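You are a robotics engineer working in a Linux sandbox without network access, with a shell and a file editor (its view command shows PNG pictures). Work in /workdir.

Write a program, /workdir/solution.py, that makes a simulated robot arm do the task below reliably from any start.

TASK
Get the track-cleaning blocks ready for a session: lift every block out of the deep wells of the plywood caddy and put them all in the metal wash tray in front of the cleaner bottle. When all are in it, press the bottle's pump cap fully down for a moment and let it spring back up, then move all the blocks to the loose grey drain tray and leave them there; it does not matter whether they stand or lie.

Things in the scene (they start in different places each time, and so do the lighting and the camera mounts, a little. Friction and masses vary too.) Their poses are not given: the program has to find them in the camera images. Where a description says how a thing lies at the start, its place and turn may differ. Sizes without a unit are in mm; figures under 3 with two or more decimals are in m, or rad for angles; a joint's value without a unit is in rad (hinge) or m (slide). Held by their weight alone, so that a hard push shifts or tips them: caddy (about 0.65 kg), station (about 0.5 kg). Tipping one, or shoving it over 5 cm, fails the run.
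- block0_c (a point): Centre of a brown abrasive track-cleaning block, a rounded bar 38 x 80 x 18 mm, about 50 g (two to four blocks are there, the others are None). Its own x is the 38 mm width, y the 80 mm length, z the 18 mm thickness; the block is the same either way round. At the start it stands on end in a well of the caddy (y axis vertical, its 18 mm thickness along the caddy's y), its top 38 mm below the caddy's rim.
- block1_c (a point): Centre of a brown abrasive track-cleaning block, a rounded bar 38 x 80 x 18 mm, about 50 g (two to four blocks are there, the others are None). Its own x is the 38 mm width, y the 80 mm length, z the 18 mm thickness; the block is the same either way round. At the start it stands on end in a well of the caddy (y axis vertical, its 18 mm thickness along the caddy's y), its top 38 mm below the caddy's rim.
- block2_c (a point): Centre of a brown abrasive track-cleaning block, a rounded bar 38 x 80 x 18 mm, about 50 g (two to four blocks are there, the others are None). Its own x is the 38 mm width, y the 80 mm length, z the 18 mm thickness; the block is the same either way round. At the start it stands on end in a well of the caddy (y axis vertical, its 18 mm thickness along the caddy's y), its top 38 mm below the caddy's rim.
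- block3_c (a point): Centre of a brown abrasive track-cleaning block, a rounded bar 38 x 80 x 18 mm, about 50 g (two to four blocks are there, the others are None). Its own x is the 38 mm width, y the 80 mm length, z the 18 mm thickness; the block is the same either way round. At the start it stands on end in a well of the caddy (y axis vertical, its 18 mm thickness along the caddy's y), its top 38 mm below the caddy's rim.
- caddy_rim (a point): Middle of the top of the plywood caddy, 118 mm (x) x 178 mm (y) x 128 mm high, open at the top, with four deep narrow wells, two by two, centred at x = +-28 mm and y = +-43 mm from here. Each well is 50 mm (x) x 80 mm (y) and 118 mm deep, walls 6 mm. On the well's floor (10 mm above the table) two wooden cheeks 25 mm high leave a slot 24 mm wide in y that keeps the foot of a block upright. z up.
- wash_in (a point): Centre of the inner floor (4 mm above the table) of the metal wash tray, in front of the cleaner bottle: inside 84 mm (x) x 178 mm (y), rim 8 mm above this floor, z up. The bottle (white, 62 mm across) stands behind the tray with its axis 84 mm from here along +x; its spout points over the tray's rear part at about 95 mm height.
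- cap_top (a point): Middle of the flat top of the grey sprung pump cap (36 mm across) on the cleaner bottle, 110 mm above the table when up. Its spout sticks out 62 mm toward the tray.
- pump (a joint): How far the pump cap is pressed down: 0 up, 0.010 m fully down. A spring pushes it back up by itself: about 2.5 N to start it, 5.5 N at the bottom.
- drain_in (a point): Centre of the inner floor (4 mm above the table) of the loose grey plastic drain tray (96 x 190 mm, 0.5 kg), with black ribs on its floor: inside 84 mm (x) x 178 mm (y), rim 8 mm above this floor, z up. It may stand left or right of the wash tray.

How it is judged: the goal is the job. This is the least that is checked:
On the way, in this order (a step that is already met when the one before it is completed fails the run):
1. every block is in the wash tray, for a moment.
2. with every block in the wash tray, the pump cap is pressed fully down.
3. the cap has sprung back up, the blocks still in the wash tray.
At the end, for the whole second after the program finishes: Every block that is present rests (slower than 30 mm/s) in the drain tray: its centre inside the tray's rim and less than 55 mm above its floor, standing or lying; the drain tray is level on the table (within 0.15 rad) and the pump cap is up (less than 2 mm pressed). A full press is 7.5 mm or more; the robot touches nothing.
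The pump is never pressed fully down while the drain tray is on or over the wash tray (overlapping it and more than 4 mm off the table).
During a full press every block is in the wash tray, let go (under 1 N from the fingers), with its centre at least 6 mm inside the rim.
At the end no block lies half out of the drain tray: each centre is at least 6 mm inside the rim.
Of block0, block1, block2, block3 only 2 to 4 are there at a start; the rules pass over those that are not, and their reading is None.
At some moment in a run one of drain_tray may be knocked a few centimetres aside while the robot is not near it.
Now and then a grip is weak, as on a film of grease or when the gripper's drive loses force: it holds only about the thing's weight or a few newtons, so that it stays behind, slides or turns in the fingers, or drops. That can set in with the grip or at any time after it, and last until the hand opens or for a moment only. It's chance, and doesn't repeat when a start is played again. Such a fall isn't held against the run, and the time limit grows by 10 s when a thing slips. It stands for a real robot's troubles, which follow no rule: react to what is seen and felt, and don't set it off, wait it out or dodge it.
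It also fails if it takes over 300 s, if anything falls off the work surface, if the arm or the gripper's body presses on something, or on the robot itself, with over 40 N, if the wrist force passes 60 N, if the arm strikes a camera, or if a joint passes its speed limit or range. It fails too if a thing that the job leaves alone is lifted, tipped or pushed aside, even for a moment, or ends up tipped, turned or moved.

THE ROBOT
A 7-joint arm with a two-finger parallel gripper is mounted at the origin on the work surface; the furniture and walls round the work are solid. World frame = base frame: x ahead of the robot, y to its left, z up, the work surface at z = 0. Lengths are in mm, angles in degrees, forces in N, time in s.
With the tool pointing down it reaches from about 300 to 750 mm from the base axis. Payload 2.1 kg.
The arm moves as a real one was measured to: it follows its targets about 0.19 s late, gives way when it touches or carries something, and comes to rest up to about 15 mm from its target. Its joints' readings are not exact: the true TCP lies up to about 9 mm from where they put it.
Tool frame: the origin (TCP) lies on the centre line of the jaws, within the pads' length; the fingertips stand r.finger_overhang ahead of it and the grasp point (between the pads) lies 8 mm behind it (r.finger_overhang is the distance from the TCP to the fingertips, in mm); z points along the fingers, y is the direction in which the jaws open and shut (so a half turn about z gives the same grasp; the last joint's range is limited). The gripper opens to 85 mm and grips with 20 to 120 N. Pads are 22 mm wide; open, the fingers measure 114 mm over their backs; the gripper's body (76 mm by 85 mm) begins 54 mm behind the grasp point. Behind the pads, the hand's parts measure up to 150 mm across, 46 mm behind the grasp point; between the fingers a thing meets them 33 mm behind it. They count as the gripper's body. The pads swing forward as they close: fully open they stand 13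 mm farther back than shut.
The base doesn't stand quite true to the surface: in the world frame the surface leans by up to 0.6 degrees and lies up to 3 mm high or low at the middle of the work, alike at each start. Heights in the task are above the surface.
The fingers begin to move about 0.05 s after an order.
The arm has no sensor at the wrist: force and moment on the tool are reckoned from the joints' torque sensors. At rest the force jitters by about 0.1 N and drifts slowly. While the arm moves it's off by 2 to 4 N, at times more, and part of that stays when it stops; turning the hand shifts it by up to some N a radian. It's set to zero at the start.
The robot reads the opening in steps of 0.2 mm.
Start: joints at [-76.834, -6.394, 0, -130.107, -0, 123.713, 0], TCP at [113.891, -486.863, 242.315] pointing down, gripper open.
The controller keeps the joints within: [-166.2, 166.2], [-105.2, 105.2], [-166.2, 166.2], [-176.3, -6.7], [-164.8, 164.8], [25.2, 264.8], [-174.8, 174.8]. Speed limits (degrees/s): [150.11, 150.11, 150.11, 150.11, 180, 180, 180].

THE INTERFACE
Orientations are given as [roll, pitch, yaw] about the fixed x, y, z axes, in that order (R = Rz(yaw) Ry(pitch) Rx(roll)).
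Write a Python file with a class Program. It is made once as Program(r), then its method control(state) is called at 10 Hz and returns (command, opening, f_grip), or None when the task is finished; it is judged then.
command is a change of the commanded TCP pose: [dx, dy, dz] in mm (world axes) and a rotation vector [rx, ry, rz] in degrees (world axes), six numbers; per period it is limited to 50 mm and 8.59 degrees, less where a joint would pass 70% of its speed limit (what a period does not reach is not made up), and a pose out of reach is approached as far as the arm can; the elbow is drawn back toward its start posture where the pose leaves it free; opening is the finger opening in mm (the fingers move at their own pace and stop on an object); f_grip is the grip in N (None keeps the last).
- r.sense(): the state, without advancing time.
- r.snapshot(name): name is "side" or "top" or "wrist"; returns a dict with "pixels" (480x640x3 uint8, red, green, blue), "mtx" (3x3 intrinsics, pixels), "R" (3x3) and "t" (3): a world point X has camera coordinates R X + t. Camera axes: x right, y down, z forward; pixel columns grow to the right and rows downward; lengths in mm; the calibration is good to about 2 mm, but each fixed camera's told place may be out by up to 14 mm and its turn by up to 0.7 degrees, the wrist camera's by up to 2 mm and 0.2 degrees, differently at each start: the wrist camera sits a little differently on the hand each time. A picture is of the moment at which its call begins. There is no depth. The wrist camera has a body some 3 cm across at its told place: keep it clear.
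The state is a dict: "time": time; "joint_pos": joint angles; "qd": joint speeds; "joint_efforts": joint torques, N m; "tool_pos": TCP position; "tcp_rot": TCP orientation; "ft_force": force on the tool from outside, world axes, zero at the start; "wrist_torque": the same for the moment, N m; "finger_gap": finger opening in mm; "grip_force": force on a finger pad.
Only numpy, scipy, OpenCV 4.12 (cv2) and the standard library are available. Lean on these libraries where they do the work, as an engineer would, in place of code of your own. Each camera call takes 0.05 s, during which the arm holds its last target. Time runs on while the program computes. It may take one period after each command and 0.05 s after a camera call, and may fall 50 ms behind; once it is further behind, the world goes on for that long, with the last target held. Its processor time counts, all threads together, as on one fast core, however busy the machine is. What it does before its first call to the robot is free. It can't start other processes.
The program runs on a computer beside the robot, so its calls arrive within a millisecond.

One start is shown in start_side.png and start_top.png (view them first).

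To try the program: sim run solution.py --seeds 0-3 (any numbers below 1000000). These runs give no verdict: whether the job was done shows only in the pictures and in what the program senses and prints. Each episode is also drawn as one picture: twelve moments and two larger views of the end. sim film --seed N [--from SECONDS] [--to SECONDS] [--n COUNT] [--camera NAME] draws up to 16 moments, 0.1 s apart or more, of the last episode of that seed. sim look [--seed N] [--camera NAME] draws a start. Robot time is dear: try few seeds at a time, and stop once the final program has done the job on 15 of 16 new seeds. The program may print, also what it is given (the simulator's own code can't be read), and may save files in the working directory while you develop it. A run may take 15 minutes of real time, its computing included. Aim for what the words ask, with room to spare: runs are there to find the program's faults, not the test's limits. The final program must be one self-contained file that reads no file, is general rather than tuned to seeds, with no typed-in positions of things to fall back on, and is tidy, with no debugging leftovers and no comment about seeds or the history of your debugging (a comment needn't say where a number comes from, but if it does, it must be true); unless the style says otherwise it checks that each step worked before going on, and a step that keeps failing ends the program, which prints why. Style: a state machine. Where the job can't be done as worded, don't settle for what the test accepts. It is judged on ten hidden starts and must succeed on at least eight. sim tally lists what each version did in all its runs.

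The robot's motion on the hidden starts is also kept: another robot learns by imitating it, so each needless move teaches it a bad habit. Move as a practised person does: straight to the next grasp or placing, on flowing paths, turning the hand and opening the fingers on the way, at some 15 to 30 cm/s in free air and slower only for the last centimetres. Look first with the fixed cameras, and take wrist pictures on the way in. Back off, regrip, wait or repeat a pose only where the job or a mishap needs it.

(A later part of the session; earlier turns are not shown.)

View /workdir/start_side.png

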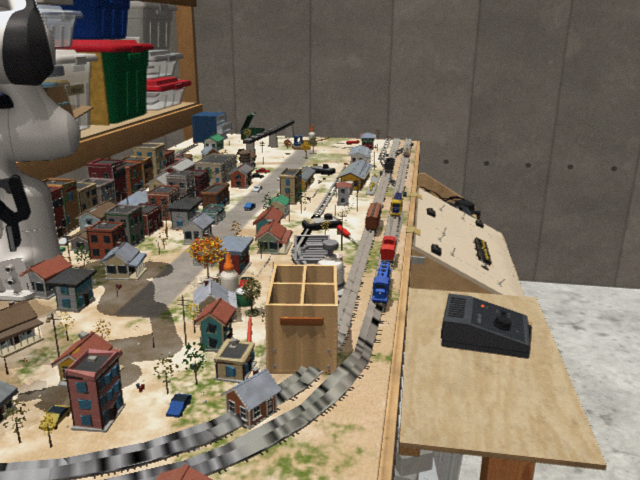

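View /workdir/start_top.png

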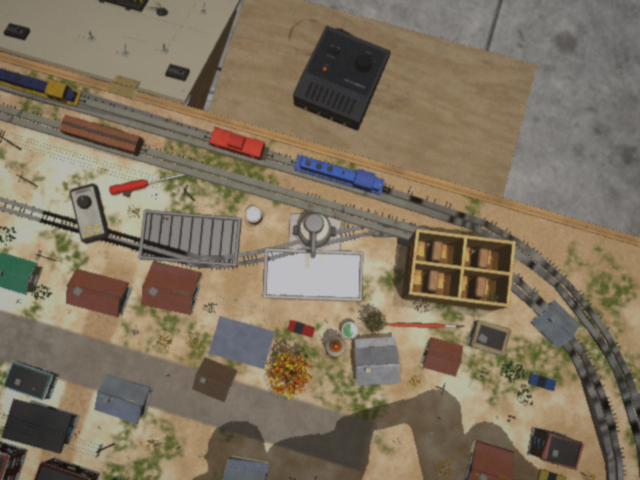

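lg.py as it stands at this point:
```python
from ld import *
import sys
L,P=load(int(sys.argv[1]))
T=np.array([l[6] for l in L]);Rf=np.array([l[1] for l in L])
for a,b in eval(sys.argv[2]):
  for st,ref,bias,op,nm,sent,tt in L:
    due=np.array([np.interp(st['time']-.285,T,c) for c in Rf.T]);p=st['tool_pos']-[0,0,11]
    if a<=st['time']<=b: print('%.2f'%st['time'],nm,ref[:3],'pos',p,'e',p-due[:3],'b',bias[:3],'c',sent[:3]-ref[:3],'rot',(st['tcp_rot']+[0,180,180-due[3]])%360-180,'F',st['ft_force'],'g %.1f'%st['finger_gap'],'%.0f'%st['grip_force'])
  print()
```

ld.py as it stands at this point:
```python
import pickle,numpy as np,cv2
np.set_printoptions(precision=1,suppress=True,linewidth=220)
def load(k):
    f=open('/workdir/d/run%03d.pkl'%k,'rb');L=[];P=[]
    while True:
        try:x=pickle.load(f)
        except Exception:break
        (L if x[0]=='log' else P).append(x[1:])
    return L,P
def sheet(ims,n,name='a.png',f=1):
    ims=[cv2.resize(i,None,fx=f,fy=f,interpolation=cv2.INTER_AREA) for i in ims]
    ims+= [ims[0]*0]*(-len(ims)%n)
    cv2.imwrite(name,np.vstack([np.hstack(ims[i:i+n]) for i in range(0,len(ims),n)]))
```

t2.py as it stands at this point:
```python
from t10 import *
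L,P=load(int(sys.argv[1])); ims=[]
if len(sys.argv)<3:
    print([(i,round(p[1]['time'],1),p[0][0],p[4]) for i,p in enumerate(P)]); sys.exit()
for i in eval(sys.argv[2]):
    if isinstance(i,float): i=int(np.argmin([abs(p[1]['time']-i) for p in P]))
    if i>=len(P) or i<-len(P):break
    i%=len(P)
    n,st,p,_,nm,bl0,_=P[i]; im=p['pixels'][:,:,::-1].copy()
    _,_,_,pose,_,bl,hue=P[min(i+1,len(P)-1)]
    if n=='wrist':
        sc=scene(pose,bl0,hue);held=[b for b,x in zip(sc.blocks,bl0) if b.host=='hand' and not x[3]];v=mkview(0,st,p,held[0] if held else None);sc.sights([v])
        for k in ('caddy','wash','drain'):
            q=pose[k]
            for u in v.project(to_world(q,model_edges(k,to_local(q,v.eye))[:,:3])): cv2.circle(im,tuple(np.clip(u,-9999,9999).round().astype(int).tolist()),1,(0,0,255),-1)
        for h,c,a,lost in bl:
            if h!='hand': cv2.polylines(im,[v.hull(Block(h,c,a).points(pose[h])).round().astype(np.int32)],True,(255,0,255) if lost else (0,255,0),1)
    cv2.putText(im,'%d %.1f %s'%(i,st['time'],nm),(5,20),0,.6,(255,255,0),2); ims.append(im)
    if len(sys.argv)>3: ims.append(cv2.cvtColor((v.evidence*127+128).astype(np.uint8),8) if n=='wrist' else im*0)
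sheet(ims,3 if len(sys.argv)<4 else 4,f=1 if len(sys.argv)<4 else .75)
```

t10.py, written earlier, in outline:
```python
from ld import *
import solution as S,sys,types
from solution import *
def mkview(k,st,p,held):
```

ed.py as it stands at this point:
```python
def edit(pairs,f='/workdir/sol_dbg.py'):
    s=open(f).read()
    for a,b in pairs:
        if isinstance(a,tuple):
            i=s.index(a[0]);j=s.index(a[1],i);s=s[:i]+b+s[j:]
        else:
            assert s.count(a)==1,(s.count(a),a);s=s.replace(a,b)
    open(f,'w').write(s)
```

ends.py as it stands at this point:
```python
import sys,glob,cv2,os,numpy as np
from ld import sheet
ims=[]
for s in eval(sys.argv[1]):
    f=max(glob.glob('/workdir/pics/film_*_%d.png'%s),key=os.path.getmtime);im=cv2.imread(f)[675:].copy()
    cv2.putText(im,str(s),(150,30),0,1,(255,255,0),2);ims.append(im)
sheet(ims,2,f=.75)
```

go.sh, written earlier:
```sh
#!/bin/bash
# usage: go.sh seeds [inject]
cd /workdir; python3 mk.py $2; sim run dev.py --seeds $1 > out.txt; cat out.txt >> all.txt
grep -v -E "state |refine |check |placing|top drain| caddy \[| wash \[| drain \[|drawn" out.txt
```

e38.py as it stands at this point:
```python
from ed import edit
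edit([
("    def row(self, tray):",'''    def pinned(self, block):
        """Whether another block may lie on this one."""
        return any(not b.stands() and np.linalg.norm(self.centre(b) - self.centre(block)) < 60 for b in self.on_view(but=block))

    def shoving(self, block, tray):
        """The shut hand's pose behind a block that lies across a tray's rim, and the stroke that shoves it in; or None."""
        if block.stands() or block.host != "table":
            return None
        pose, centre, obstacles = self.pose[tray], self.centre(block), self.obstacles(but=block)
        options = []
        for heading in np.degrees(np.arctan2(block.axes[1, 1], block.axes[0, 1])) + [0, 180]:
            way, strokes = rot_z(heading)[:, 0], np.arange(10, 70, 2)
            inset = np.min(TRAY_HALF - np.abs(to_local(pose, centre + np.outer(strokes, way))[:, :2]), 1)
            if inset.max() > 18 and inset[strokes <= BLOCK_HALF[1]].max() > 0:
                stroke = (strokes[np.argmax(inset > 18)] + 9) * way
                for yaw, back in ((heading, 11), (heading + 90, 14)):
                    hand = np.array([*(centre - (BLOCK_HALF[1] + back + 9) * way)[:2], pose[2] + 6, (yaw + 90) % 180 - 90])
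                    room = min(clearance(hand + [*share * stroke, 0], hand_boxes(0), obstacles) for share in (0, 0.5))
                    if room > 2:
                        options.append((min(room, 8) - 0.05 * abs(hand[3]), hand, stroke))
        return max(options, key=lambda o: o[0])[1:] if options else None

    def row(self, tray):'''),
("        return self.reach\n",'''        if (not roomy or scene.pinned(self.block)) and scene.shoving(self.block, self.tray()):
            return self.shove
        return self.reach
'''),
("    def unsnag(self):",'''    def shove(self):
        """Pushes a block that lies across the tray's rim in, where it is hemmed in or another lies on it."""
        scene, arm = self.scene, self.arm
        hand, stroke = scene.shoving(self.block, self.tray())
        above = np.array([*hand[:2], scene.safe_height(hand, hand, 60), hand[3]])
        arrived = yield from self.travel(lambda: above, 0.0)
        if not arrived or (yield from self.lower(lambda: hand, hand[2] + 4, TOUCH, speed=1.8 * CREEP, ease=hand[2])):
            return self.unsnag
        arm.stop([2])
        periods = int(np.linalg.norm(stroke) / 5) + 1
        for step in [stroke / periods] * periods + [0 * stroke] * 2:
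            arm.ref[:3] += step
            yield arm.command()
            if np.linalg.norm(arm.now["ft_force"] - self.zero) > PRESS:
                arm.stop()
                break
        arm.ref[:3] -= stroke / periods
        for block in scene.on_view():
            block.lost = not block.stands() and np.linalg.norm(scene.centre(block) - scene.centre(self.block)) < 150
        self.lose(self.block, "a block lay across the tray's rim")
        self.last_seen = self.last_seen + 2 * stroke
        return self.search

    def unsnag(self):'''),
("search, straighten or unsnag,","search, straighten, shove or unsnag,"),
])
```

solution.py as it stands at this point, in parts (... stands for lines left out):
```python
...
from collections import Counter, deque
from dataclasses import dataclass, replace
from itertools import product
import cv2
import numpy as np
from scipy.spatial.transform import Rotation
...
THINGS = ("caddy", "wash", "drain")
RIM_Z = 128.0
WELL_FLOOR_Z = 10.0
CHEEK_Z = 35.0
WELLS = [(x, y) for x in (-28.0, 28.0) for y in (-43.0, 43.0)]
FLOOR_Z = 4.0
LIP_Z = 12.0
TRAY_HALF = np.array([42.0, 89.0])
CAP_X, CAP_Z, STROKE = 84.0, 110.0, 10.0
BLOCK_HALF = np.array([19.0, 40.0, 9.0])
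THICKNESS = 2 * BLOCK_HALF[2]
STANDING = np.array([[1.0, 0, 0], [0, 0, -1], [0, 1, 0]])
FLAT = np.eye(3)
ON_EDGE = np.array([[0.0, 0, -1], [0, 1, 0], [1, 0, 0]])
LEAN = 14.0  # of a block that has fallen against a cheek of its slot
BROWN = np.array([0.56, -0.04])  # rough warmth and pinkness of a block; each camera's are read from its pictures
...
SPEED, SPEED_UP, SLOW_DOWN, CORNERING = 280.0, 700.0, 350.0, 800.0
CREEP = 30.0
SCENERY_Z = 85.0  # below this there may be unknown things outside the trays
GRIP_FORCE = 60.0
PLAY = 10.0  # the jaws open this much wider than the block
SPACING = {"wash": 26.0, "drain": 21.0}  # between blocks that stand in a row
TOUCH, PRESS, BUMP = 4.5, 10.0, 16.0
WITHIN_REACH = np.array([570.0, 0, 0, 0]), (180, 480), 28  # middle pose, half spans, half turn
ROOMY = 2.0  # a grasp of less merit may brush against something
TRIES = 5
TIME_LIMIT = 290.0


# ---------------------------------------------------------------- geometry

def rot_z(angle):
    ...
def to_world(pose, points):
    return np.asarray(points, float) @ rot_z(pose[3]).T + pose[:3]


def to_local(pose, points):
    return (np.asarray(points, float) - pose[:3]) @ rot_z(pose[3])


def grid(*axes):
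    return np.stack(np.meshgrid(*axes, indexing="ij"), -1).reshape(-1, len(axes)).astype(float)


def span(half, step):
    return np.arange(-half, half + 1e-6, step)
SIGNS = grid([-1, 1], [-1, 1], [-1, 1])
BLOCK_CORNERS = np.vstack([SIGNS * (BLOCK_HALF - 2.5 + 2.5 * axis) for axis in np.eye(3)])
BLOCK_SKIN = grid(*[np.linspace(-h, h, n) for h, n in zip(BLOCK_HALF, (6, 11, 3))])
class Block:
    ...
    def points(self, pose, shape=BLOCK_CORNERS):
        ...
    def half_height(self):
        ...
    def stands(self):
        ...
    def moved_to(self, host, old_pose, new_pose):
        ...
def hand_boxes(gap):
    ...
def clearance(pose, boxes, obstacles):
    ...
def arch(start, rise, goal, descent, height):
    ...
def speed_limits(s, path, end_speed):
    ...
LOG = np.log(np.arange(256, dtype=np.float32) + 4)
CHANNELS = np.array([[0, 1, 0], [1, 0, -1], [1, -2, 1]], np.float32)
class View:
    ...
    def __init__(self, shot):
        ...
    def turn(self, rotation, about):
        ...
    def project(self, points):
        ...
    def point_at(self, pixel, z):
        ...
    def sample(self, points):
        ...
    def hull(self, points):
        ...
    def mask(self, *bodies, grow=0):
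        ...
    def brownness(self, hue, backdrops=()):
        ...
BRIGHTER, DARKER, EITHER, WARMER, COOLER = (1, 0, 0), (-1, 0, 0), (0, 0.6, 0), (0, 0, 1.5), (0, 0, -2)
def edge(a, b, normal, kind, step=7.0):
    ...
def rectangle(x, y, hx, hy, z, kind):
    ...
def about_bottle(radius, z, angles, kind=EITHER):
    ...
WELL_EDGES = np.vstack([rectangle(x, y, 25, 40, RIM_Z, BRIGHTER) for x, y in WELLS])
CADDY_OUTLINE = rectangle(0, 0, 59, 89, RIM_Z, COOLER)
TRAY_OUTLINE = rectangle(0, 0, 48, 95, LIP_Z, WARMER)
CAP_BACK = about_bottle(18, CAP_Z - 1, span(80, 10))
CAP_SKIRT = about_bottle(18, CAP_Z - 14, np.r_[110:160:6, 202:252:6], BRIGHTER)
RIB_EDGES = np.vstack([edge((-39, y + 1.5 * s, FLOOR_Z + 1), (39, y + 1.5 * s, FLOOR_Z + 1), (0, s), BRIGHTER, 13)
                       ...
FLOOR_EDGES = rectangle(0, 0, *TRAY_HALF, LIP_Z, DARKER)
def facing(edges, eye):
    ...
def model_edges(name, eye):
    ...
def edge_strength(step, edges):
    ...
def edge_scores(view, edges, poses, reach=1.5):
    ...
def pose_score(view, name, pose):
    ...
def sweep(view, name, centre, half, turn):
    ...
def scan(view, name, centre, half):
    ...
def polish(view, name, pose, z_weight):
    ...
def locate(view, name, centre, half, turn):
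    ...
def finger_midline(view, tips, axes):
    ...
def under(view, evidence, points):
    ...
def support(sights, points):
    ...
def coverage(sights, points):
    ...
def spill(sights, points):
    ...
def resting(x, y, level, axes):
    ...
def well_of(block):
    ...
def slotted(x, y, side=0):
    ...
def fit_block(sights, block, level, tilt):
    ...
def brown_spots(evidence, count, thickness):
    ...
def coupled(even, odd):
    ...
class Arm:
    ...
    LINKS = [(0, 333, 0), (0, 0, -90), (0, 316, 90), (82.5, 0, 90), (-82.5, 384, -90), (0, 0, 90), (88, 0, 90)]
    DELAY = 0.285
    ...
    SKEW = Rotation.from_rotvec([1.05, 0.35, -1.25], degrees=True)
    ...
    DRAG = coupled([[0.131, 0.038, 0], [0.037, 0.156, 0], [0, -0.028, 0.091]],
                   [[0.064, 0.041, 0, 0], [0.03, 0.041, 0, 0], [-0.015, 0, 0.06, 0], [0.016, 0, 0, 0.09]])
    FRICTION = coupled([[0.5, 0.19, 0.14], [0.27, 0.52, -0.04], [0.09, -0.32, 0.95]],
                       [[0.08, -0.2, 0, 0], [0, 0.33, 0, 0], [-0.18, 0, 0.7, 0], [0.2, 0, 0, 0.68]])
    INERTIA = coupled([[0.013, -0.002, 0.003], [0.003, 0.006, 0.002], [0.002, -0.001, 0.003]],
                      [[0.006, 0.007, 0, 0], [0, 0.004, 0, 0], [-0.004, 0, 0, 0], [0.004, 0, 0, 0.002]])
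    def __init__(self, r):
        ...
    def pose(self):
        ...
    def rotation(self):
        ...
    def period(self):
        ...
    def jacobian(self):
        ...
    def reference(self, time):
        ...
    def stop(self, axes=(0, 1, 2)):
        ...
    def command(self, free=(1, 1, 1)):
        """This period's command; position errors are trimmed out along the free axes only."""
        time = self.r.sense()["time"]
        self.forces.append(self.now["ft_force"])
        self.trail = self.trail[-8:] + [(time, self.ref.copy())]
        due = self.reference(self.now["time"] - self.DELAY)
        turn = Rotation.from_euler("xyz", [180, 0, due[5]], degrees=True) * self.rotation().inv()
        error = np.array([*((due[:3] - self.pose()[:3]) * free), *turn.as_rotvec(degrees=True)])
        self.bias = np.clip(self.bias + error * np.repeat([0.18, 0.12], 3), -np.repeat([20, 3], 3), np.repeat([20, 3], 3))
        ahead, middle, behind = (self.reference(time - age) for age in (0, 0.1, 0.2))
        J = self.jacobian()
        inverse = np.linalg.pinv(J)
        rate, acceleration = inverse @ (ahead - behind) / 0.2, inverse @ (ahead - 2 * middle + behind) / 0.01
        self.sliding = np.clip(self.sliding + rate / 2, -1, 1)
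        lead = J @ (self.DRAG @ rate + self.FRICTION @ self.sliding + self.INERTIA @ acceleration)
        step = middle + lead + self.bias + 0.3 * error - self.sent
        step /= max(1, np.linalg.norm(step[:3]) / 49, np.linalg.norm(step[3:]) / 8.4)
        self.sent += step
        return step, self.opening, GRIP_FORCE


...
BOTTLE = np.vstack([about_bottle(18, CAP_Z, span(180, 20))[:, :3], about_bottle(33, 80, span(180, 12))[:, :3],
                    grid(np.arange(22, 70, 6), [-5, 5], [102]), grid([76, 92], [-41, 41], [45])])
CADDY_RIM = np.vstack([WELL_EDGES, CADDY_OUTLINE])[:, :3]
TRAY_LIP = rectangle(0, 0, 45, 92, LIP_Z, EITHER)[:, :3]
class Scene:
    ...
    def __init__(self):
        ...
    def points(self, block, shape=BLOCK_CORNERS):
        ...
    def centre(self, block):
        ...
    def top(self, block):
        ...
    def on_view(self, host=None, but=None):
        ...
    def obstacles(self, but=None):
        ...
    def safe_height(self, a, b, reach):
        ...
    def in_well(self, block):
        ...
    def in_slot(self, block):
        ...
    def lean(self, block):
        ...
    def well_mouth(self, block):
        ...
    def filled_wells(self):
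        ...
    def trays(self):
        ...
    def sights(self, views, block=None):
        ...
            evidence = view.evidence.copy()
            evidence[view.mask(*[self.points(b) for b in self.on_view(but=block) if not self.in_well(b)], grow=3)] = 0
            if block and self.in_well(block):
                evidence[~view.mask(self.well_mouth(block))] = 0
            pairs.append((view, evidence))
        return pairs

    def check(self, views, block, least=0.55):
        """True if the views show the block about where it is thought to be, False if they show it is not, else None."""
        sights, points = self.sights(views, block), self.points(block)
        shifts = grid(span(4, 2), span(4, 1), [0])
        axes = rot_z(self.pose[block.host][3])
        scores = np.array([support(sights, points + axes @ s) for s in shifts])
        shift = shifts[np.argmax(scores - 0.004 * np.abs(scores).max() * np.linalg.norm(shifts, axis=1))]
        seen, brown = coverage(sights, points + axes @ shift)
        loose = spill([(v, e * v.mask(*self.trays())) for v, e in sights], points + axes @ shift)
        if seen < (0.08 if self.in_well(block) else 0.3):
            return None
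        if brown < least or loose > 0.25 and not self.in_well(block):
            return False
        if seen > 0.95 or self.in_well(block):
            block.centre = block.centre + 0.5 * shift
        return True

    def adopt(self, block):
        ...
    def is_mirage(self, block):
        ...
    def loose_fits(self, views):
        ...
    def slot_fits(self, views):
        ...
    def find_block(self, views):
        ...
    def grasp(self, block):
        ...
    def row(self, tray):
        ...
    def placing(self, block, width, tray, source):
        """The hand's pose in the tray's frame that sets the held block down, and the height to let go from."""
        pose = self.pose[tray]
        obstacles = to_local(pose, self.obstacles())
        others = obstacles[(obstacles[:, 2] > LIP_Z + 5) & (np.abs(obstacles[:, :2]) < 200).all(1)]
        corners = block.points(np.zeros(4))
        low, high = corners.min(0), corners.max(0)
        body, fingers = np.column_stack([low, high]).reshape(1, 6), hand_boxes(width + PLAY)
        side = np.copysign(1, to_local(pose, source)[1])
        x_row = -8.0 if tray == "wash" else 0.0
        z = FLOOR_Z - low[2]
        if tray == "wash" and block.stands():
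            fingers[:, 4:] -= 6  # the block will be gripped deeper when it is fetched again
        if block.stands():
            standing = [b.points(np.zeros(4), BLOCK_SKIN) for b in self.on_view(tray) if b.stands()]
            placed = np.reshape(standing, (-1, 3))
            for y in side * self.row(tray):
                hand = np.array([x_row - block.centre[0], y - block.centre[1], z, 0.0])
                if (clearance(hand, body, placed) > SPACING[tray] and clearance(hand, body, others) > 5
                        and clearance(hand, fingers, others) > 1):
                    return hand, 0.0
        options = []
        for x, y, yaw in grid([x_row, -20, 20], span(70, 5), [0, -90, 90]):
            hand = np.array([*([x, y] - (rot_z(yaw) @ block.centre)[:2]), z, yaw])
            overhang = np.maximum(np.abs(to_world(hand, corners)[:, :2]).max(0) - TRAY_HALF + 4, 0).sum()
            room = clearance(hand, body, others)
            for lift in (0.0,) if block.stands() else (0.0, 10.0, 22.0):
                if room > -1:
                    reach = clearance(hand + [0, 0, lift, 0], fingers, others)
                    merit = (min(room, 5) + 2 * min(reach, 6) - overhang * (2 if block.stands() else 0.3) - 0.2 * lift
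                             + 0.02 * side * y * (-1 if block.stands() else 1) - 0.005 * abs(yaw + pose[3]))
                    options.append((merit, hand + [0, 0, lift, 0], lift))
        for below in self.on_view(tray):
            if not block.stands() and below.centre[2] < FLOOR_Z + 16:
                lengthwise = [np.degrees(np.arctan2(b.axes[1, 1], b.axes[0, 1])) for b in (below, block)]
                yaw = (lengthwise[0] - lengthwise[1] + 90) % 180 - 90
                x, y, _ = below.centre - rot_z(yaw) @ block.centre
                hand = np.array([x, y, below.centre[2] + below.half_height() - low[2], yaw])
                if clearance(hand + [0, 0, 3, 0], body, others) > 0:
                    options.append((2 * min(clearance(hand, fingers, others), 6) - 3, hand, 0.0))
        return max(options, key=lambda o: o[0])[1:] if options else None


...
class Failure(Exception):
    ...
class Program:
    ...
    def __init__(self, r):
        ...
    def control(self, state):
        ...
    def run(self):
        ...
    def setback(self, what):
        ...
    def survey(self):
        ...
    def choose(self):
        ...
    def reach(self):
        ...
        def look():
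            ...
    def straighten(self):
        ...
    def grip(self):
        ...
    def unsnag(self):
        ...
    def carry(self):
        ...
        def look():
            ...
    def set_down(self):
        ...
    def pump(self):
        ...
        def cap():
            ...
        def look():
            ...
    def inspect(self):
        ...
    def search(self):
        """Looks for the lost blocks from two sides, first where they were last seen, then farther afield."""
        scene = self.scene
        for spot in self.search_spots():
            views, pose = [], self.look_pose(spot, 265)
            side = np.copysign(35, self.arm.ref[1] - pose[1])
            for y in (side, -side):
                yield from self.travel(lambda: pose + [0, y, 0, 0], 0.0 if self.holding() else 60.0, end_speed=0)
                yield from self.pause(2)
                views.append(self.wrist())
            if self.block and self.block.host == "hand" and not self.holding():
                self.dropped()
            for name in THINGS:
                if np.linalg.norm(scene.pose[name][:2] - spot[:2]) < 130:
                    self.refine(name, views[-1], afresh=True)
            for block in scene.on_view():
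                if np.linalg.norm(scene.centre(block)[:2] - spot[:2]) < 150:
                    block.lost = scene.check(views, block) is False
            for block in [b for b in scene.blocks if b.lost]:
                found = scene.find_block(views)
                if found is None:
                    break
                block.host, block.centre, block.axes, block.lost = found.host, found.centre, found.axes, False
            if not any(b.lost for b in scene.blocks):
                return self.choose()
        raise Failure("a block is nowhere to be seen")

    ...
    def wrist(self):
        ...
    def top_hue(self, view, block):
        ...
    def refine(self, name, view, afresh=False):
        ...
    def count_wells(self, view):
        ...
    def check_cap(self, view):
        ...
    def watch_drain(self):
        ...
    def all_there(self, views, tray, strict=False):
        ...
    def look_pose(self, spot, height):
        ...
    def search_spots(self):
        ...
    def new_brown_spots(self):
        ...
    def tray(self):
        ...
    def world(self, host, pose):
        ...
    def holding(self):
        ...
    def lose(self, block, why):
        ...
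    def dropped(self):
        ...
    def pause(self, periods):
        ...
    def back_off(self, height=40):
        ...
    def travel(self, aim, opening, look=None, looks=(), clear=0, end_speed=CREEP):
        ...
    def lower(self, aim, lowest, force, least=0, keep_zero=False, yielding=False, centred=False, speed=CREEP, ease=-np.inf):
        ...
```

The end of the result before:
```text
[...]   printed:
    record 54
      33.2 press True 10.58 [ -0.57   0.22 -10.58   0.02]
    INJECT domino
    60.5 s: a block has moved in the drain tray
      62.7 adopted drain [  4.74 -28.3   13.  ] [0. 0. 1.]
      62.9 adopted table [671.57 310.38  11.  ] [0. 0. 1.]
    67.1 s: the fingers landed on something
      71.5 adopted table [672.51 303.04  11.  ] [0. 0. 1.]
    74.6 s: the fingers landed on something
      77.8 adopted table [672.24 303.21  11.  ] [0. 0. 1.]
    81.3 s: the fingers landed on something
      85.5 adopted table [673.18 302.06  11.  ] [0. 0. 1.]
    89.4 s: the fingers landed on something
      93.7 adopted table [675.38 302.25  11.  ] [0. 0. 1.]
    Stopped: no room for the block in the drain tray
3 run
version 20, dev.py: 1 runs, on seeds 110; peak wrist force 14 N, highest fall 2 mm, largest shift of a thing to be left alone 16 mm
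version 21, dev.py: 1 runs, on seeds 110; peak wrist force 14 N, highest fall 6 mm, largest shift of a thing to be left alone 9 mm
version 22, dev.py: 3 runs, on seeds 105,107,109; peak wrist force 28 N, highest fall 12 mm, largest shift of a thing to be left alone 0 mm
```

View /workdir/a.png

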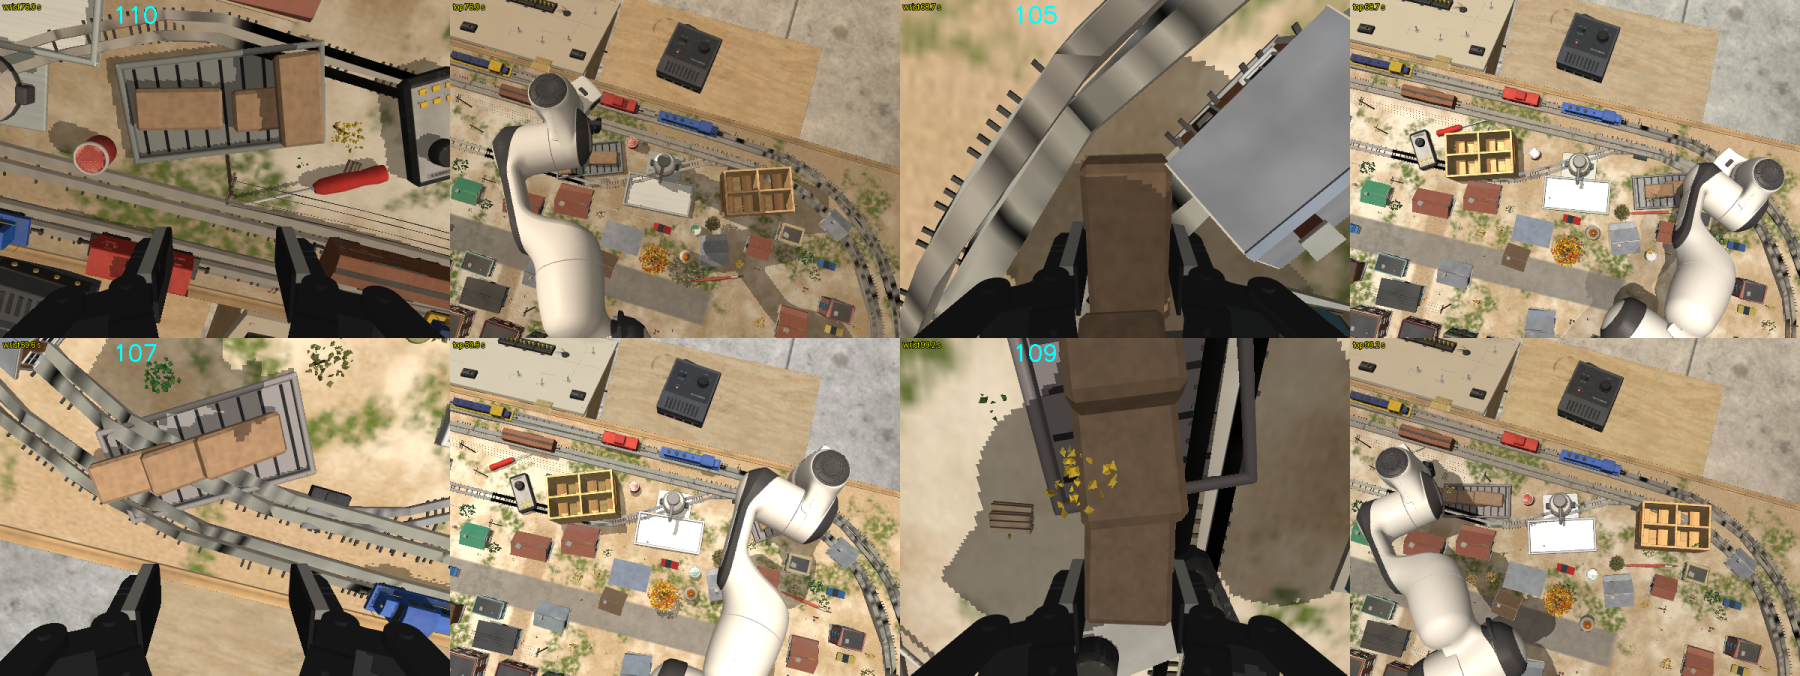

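```bash
cd /workdir && export OMP_NUM_THREADS=1 OPENBLAS_NUM_THREADS=1; awk '/seed 105: ran/,/Stopped/' out.txt | awk '$1>60 && $1<63' | grep check;  awk '/seed 109: ran/,/Stopped/' out.txt | awk '$1>60 && $1<63' | grep check; grep state all.txt | grep -n "shove\|unsnag" | tail -12; python3 lg.py 53 "[(51.8,54.2)]" | sed 's/ e \[.*F/ F/'; python3 lg.py 51 "[(52.2,52.7),(60.3,60.8)]" | sed 's/ e \[.*F/ F/'; python3 - <<'E'
from ld import *
L,P=load(53);print(sorted([(round(float(np.linalg.norm(l[0]['ft_force'])),1),round(l[0]['time'],1),l[4]) for l in L])[-4:])
E
python3 t2.py 54 "[62.5,71.3]"; cp a.png b.png; python3 t2.py 52 "[62.3]"; python3 -c "
import cv2,numpy as np
cv2.imwrite('a.png',np.hstack([cv2.imread('b.png')[:,:1280],cv2.imread('a.png')[:,:640]]))"
```

View /workdir/a.png

```text
      60.4 check drain [  4.75 -21.29  44.  ] [-2. -4.  0.] 1.04 0.82 0.22
      60.4 check drain [ 1.29 19.38 44.  ] [-2.  1.  0.] 1.03 0.82 0.28
      60.4 check drain [  2.6  -59.35  44.  ] [2. 4. 0.] 1.03 0.84 0.20
      60.4 check drain [ 0.12 61.47 44.  ] [ 2. -4.  0.] 1.03 0.31 0.09
      62.4 check drain [  3.75 -23.29  44.  ] [-2.  4.  0.] 0.95 0.88 0.25
      62.4 check drain [  3.6  -57.35  44.  ] [ 2. -1.  0.] 0.95 0.84 0.12
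      60.6 check drain [  1.23 -22.87  44.  ] [-4. -1.  0.] 1.03 0.78 0.32
      60.6 check drain [ 2.65 18.38 44.  ] [-4.  4.  0.] 1.03 0.81 0.16
      60.6 check drain [  0.13 -62.91  44.  ] [4. 4. 0.] 1.03 0.48 0.11
      60.6 check drain [ 1.48 55.69 44.  ] [-2.  4.  0.] 1.03 0.80 0.15
      62.6 check drain [ 0.65 20.38 44.  ] [ 0. -4.  0.] 0.99 0.85 0.25
      62.6 check drain [ 0.48 57.69 44.  ] [0. 4. 0.] 1.01 0.84 0.10
1776:      60.6 state unsnag
1780:      68.9 state unsnag
1784:      77.1 state unsnag
1788:      85.2 state unsnag
1819:      52.6 state unsnag
1823:      60.7 state unsnag
1897:      50.1 state shove
1938:      67.1 state unsnag
1940:      71.6 state shove
1941:      74.6 state unsnag
1945:      81.3 state unsnag
1949:      89.4 state unsnag
51.84 shove [ 633.2 -514.4   67.2] pos [ 632.3 -510.9   79.6] F [2.2 4.1 0.2] g 0.0 0
51.94 shove [ 633.2 -514.4   61.8] pos [ 633.2 -511.6   79. ] F [ 1.1  3.6 -0. ] g 0.0 0
52.04 shove [ 633.2 -514.4   56.4] pos [ 633.5 -511.8   77.1] F [1.7 4.4 1. ] g 0.0 0
52.14 shove [ 633.2 -514.4   51. ] pos [ 633.4 -511.8   73.1] F [1.3 3.8 0.9] g 0.0 0
52.24 shove [ 633.2 -514.4   45.6] pos [ 633.2 -511.6   67.4] F [1.2 3.4 0.3] g 0.0 0
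52.34 shove [ 633.2 -514.4   40.2] pos [ 632.9 -511.4   61.2] F [1.6 3.4 1. ] g 0.0 0
52.44 shove [ 633.2 -514.4   34.8] pos [ 632.7 -511.2   54.5] F [1.8 3.1 0. ] g 0.0 0
52.54 shove [ 633.2 -514.4   29.4] pos [ 632.3 -511.    46.8] F [2.3 3.3 0.6] g 0.0 0
52.64 shove [ 633.2 -514.4   24. ] pos [ 631.7 -510.5   37.4] F [1.5 3.  0.6] g 0.0 0
52.74 shove [ 633.2 -514.4   18.6] pos [ 631.2 -510.2   28.5] F [ 1.9  3.3 -0. ] g 0.0 0
52.84 shove [ 633.2 -514.4   13.2] pos [ 630.8 -509.9   21.7] F [1.7 2.9 0.6] g 0.0 0
52.94 shove [ 633.2 -514.4    7.8] pos [ 629.5 -508.8   16.2] F [1.7 2.6 0.7] g 0.0 0
53.04 shove [ 633.2 -514.4    2.4] pos [ 628.1 -507.8   11.8] F [1.9 3.5 0.8] g -0.0 0
53.14 shove [ 633.2 -514.4    0.9] pos [ 626.9 -506.8    7.5] F [2.6 3.6 0.3] g -0.0 0
53.24 shove [ 631.9 -509.8    2.7] pos [ 626.4 -506.4    2.7] F [1.3 3.2 0.6] g -0.0 0
53.34 shove [ 630.6 -505.2    2.7] pos [ 627.1 -507.     2.5] F [2.1 3.6 1. ] g 0.0 0
53.44 shove [ 629.4 -500.6    2.7] pos [ 627.5 -507.5    3.9] F [ 1.5  4.5 -1.9] g 0.0 0
53.54 shove [ 628.1 -496.1    2.7] pos [ 636.2 -514.9   16.1] F [ 1.4  3.7 -0.8] g 0.0 0
53.64 shove [ 628.1 -496.1    2.7] pos [ 644.6 -519.7   33. ] F [0.9 2.5 1.9] g 0.0 0
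53.74 shove [ 628.1 -496.1    2.7] pos [ 645.7 -514.7   35.1] F [1.8 2.3 3. ] g 0.0 0
53.84 search [ 629.4 -500.6    9.7] pos [ 643.5 -504.5   19.4] F [2.6 3.2 2.8] g 0.0 0
53.94 search [ 629.4 -500.6   23.7] pos [ 639.6 -495.7    1.3] F [6.1 0.2 8.7] g -0.0 2
54.04 search [ 629.4 -500.6   44.7] pos [ 639.5 -495.4    1.6] F [6.7 2.  7.4] g -0.0 3
54.14 search [ 629.4 -500.6   72.7] pos [ 636.9 -493.9    2.6] F [ 3.5  3.6 -0.5] g -0.0 0

52.29 grip [672.8  43.7  22.9] pos [672.5  42.7  38. ] F [-3.   5.   0.8] g 48.0 0
52.39 grip [672.8  43.7  17.5] pos [672.3  42.8  32.7] F [-3.9  4.4  0.8] g 48.0 0
52.49 grip [672.8  43.7  12.1] pos [672.1  43.   27.4] F [-4.2  4.   0.1] g 48.0 0
52.59 unsnag [673.5  43.4  29.4] pos [673.5  43.4  26.5] F [-7.   3.8 10.1] g 48.0 6
52.69 unsnag [673.5  43.4  36.5] pos [674.   43.5  26.5] F [-5.9  4.2  6. ] g 48.0 4

60.34 grip [673.8  52.1  22.9] pos [673.4  50.9  38.1] F [-4.3  4.4  0.7] g 52.0 0
60.44 grip [673.8  52.1  17.5] pos [673.2  50.9  32.7] F [-4.3  4.5  0.2] g 52.0 0
60.54 grip [673.8  52.1  12.1] pos [673.   51.   27.4] F [-3.9  5.   0.4] g 52.0 0
60.64 grip [673.8  52.1   6.7] pos [674.3  51.6  25.9] F [-4.5  5.   3.3] g 52.0 1
60.74 unsnag [674.7  51.8  28.5] pos [674.7  51.8  25.6] F [-6.4  5.4  8.5] g 52.0 4

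[(10.4, 5.4, 'grip'), (10.5, 26.0, 'reach'), (10.7, 53.9, 'search'), (14.4, 25.9, 'pump')]
```

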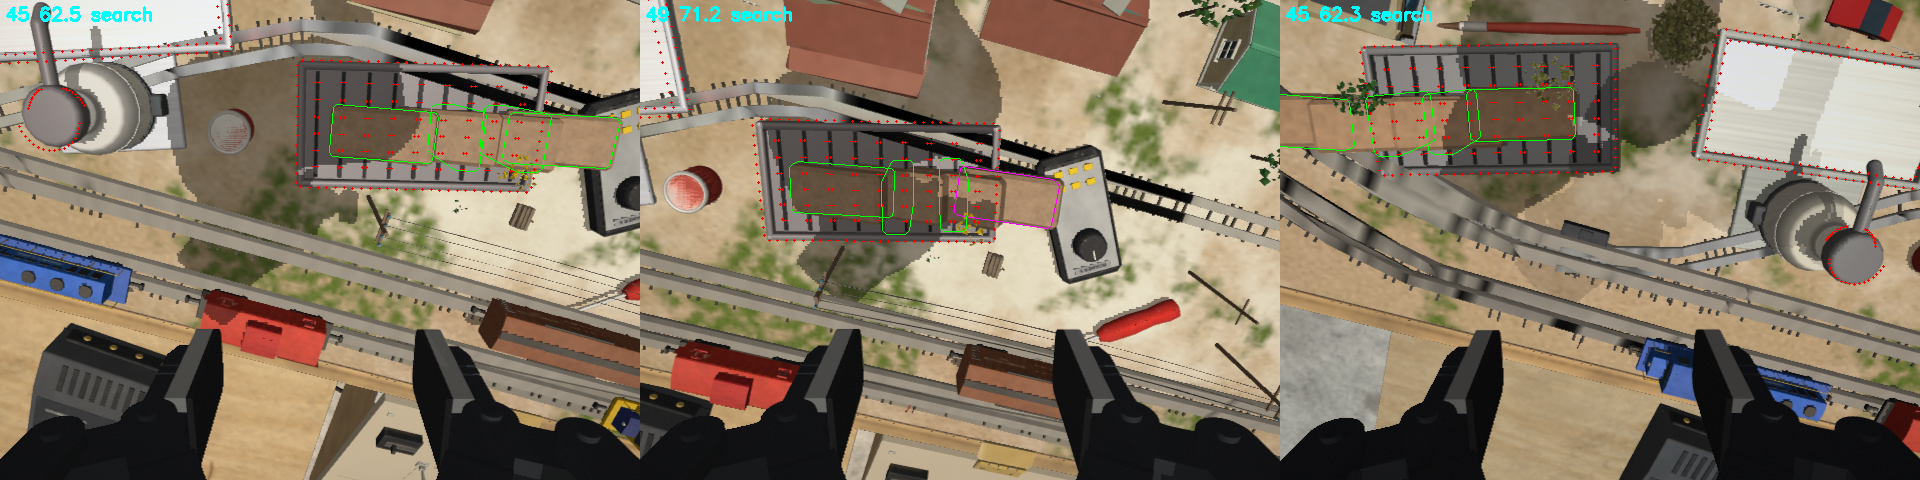

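```bash
cd /workdir && export OMP_NUM_THREADS=1 OPENBLAS_NUM_THREADS=1; cat > t13.py <<'E'
from t10 import *
np.set_printoptions(precision=1)
L,P=load(53)
a=Arm.__new__(Arm)
for st,ref,bias,op,nm,sent,tt in L:
    if 52.4<st['time']<54:
        a.now=st;print('%.1f'%st['time'],st['joint_pos'],'sv %.3f'%np.linalg.svd(a.jacobian())[1][-1],'lead',sent[:3]-ref[:3],sent[3:]-[0,0,ref[3]],'b',bias[:3])
for k in range(29,55):
    L,P=load(k);i=int(np.argmax([l[0]['joint_pos'][3] for l in L]));st=L[i][0];a.now=st
    print(k,'q4 %.0f'%st['joint_pos'][3],'r %.0f z %.0f'%(np.hypot(*st['tool_pos'][:2]),st['tool_pos'][2]),L[i][4],'sv %.3f'%np.linalg.svd(a.jacobian())[1][-1],'maxlead %.0f'%max(np.linalg.norm(l[5][:3]-l[1][:3]) for l in L))
E
python3 t13.py
```

```text
52.4 [-38.4  74.1  -1.5 -29.2   1.1 104.6 -56. ] sv 0.022 lead [ 15.3 -23.1 -11.8] [-0.8 -1.2  1.2] b [ 13.9 -19.2  -4.6]
52.5 [-38.4  74.7  -1.5 -29.2   1.1 105.1 -56. ] sv 0.022 lead [ 15.9 -23.7 -10.2] [-0.8 -1.2  1.2] b [ 14.1 -19.8  -4.6]
52.6 [-38.4  75.4  -1.5 -29.2   1.1 105.7 -56. ] sv 0.022 lead [ 16.1 -23.8 -11.1] [-0.8 -1.1  1.2] b [ 14.4 -20.   -4.6]
52.7 [-38.4  76.1  -1.5 -29.2   1.1 106.3 -56. ] sv 0.023 lead [ 13.3 -21.3 -11. ] [-0.2 -0.4  1.1] b [ 14.7 -20.   -4.6]
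52.8 [-38.4  76.6  -1.5 -29.2   1.1 106.8 -56. ] sv 0.023 lead [ 11.5 -19.6 -11.1] [0.2 0.  1. ] b [ 15.1 -20.   -4.6]
52.9 [-38.4  77.   -1.5 -29.2   1.1 106.9 -56. ] sv 0.022 lead [ 12.4 -20.1 -11.6] [ 0.1 -0.1  0.9] b [ 15.8 -20.   -4.6]
53.0 [-38.4  77.4  -1.5 -29.2   1.1 106.9 -56. ] sv 0.022 lead [ 13.5 -20.5 -12. ] [-0.  -0.2  0.8] b [ 16.7 -20.   -4.6]
53.1 [-38.4  77.7  -1.5 -29.1   1.1 106.9 -56. ] sv 0.022 lead [ 14.3 -21.1  -7.3] [-0.1 -0.2  0.7] b [ 17.9 -20.   -4.6]
53.2 [-38.4  78.   -1.5 -29.1   1.1 107.2 -56. ] sv 0.022 lead [  1.8 -17.2  17.6] [ 1.3  2.  -0.2] b [ 19.1 -20.   -4.6]
53.3 [-38.4  78.2  -1.5 -29.    1.1 107.3 -56. ] sv 0.021 lead [ 25.7 -31.8  52.9] [-1.6 -2.9 -0.2] b [ 20.  -20.   -4.5]
53.4 [-38.4  77.7  -1.5 -29.7   1.1 107.7 -55.9] sv 0.027 lead [ 25.3 -28.6  39.5] [-1.5 -2.7  0.1] b [ 20.  -20.   -4.7]
53.5 [-38.4  75.8  -1.5 -32.    1.1 110.6 -55.8] sv 0.050 lead [ 20.6 -20.1  14.8] [-0.8 -1.7  0.1] b [ 19.2 -19.   -7.1]
53.6 [-38.2  72.8  -1.5 -35.6   1.2 113.5 -55.8] sv 0.083 lead [ 21.6 -16.2  -9.6] [-0.8 -1.7  0.2] b [ 16.6 -16.2 -12.6]
53.7 [-37.9  70.   -1.3 -40.5   1.2 115.7 -55.6] sv 0.125 lead [ 13.1  -9.4 -25.1] [0.4 0.1 0.3] b [ 13.7 -13.6 -18.4]
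53.8 [-37.5  68.8  -1.2 -44.8   1.2 118.  -55.3] sv 0.162 lead [ 10.   -8.8 -23.1] [1.  0.9 0.6] b [ 10.9 -12.  -20. ]
53.9 [-37.1  68.8  -1.3 -47.3   1.1 119.4 -55. ] sv 0.182 lead [ 3.5 -8.3 -9.4] [1.6 1.7 0.7] b [  8.8 -12.1 -19.7]
29 q4 -75 r 714 z 275 reach sv 0.340 maxlead 21
30 q4 -80 r 719 z 198 None sv 0.363 maxlead 22
31 q4 -81 r 709 z 218 carry sv 0.370 maxlead 20
32 q4 -67 r 735 z 274 search sv 0.293 maxlead 27
33 q4 -70 r 722 z 273 search sv 0.315 maxlead 25
34 q4 -66 r 731 z 275 carry sv 0.292 maxlead 26
35 q4 -62 r 742 z 274 carry sv 0.265 maxlead 23
36 q4 -67 r 730 z 274 search sv 0.294 maxlead 25
37 q4 -68 r 730 z 273 search sv 0.300 maxlead 20
38 q4 -67 r 730 z 272 search sv 0.295 maxlead 21
39 q4 -83 r 708 z 221 carry sv 0.377 maxlead 26
40 q4 -83 r 707 z 221 carry sv 0.377 maxlead 20
41 q4 -85 r 699 z 221 carry sv 0.388 maxlead 21
42 q4 -71 r 724 z 273 search sv 0.320 maxlead 23
43 q4 -73 r 742 z 161 carry sv 0.330 maxlead 23
44 q4 -69 r 729 z 273 search sv 0.306 maxlead 24
45 q4 -75 r 741 z 165 carry sv 0.340 maxlead 26
46 q4 -82 r 696 z 273 search sv 0.373 maxlead 23
47 q4 -80 r 717 z 200 None sv 0.363 maxlead 21
48 q4 -67 r 730 z 276 search sv 0.296 maxlead 24
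49 q4 -72 r 721 z 275 carry sv 0.326 maxlead 19
50 q4 -68 r 727 z 274 search sv 0.304 maxlead 21
51 q4 -68 r 727 z 274 search sv 0.304 maxlead 21
52 q4 -80 r 713 z 218 carry sv 0.364 maxlead 20
53 q4 -29 r 806 z 13 shove sv 0.021 maxlead 67
54 q4 -61 r 754 z 247 search sv 0.259 maxlead 20
```

```bash
cd /workdir && cat > e39.py <<'E'
from ed import edit
edit([
("        inverse = np.linalg.pinv(J)\n","        U, gains, Vt = np.linalg.svd(J, full_matrices=False)\n        inverse = Vt.T / np.maximum(gains, 0.2) @ U.T  # bounded, for an arm at full stretch\n"),
("ROOMY = 2.0","STRETCH = 780.0  # the farthest from the base that the hand is well under control\nROOMY = 2.0"),
("def grid(*axes):","def overreach(point):\n    return max(np.hypot(*point[:2]) - STRETCH, 0)\n\n\ndef grid(*axes):"),
("                    if room > 2:\n","                    if room > 2 and overreach(hand) < 25:\n"),
("                        and clearance(hand, fingers, others) > 1):","                        and clearance(hand, fingers, others) > 1 and not overreach(to_world(pose, hand[:3]))):"),
("- 0.005 * abs(yaw + pose[3]))","- 0.005 * abs(yaw + pose[3])\n                             - 0.3 * overreach(to_world(pose, hand[:3])))"),
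("def check(self, views, block, least=0.55):","def check(self, views, block, least=0.55, loosest=0.25):"),
('''"""True if the views show the block about where it is thought to be, False if they show it is not, else None."""''',
 '''"""True if the views show the block about where it is thought to be, False if they show it is not, else None.

        At least the share least of its outline must be brown, and at most loosest of the band round it.
        """'''),
("loose > 0.25 and not self.in_well","loose > loosest and not self.in_well"),
('''            for block in scene.on_view():
                if np.linalg.norm(scene.centre(block)[:2] - spot[:2]) < 150:
                    block.lost = scene.check(views, block) is False
''','''            for _ in range(2):  # a block that is given up uncovers its neighbours
                for block in scene.on_view():
                    if np.linalg.norm(scene.centre(block)[:2] - spot[:2]) < 150:
                        block.lost = scene.check(views, block, loosest=0.12 if block.stands() else 0.25) is False
'''),
])
E
python3 e39.py; ./go.sh 100,105 inj5.py | grep -v " grip \| 0\.[0-9] \["; python3 ends.py "[100,105]"
```

View /workdir/a.png

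```text
seed 100: ran (112.32 s, 1.62 s of it while the program computed)
  peaks (forces smoothed over 0.04 s; joint_speed as a share of its limit): {'wrist_N': 14.74, 'joint_speed': 0.44}
  printed:
    record 56
      32.5 press True 6.62 [-0.75 -0.17 -6.62  0.06]
    INJECT domino
    59.8 s: a block has moved in the drain tray
      62.0 adopted drain [-0.48 46.79 13.  ] [0. 0. 1.]
      62.2 adopted drain [  3.02 -46.05  30.64] [0. 0. 1.]
      62.4 adopted table [ 652.2  -478.52   43.77] [-0.2  -0.26  0.94]
      62.5 adopted drain [ 1.27  0.37 30.64] [0. 0. 1.]
    66.9 s: the fingers missed the block
      71.1 adopted table [ 660.23 -504.92   11.  ] [0. 0. 1.]
    78.0 s: the fingers missed the block
      82.0 adopted table [ 655.31 -498.13   31.  ] [0. 0. 1.]
    88.8 s: the fingers missed the block
      92.9 adopted table [ 661.13 -500.44   31.  ] [0. 0. 1.]
    99.9 s: the fingers missed the block
      104.2 adopted table [ 655.91 -497.53   36.93] [-0.41  0.    0.91]
    111.0 s: the fingers missed the block
    Stopped: the fingers missed the block, 5 times
seed 105: ran (103.72 s, 1.72 s of it while the program computed)
  peaks (forces smoothed over 0.04 s; joint_speed as a share of its limit): {'wrist_N': 10.65, 'joint_speed': 0.49}
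  printed:
    record 55
      33.4 press True 8.10 [-0.95 -0.15 -8.1   0.13]
    INJECT domino
    60.4 s: a block has moved in the drain tray
      62.6 adopted table [ 546.83 -471.81   31.  ] [0. 0. 1.]
      62.8 adopted drain [  2.71 -28.78  13.  ] [0. 0. 1.]
      62.9 adopted drain [ 0.52 38.   13.  ] [0. 0. 1.]
      63.1 adopted drain [  6.37 -76.    44.  ] [0. 1. 0.]
    67.6 s: the fingers missed the block
      72.0 adopted table [ 545.51 -477.33   31.  ] [0. 0. 1.]
    76.4 s: the fingers missed the block
      80.7 adopted table [ 546.29 -473.82   41.65] [-0.52  0.09  0.85]
    84.8 s: the fingers missed the block
      89.0 adopted table [ 545.51 -475.92   45.44] [-0.6  -0.17  0.78]
    93.3 s: the fingers missed the block
      97.4 adopted table [ 546.65 -474.17   37.14] [0.21 0.08 0.98]
    102.4 s: the fingers missed the block
    Stopped: the fingers missed the block, 5 times
2 run
```

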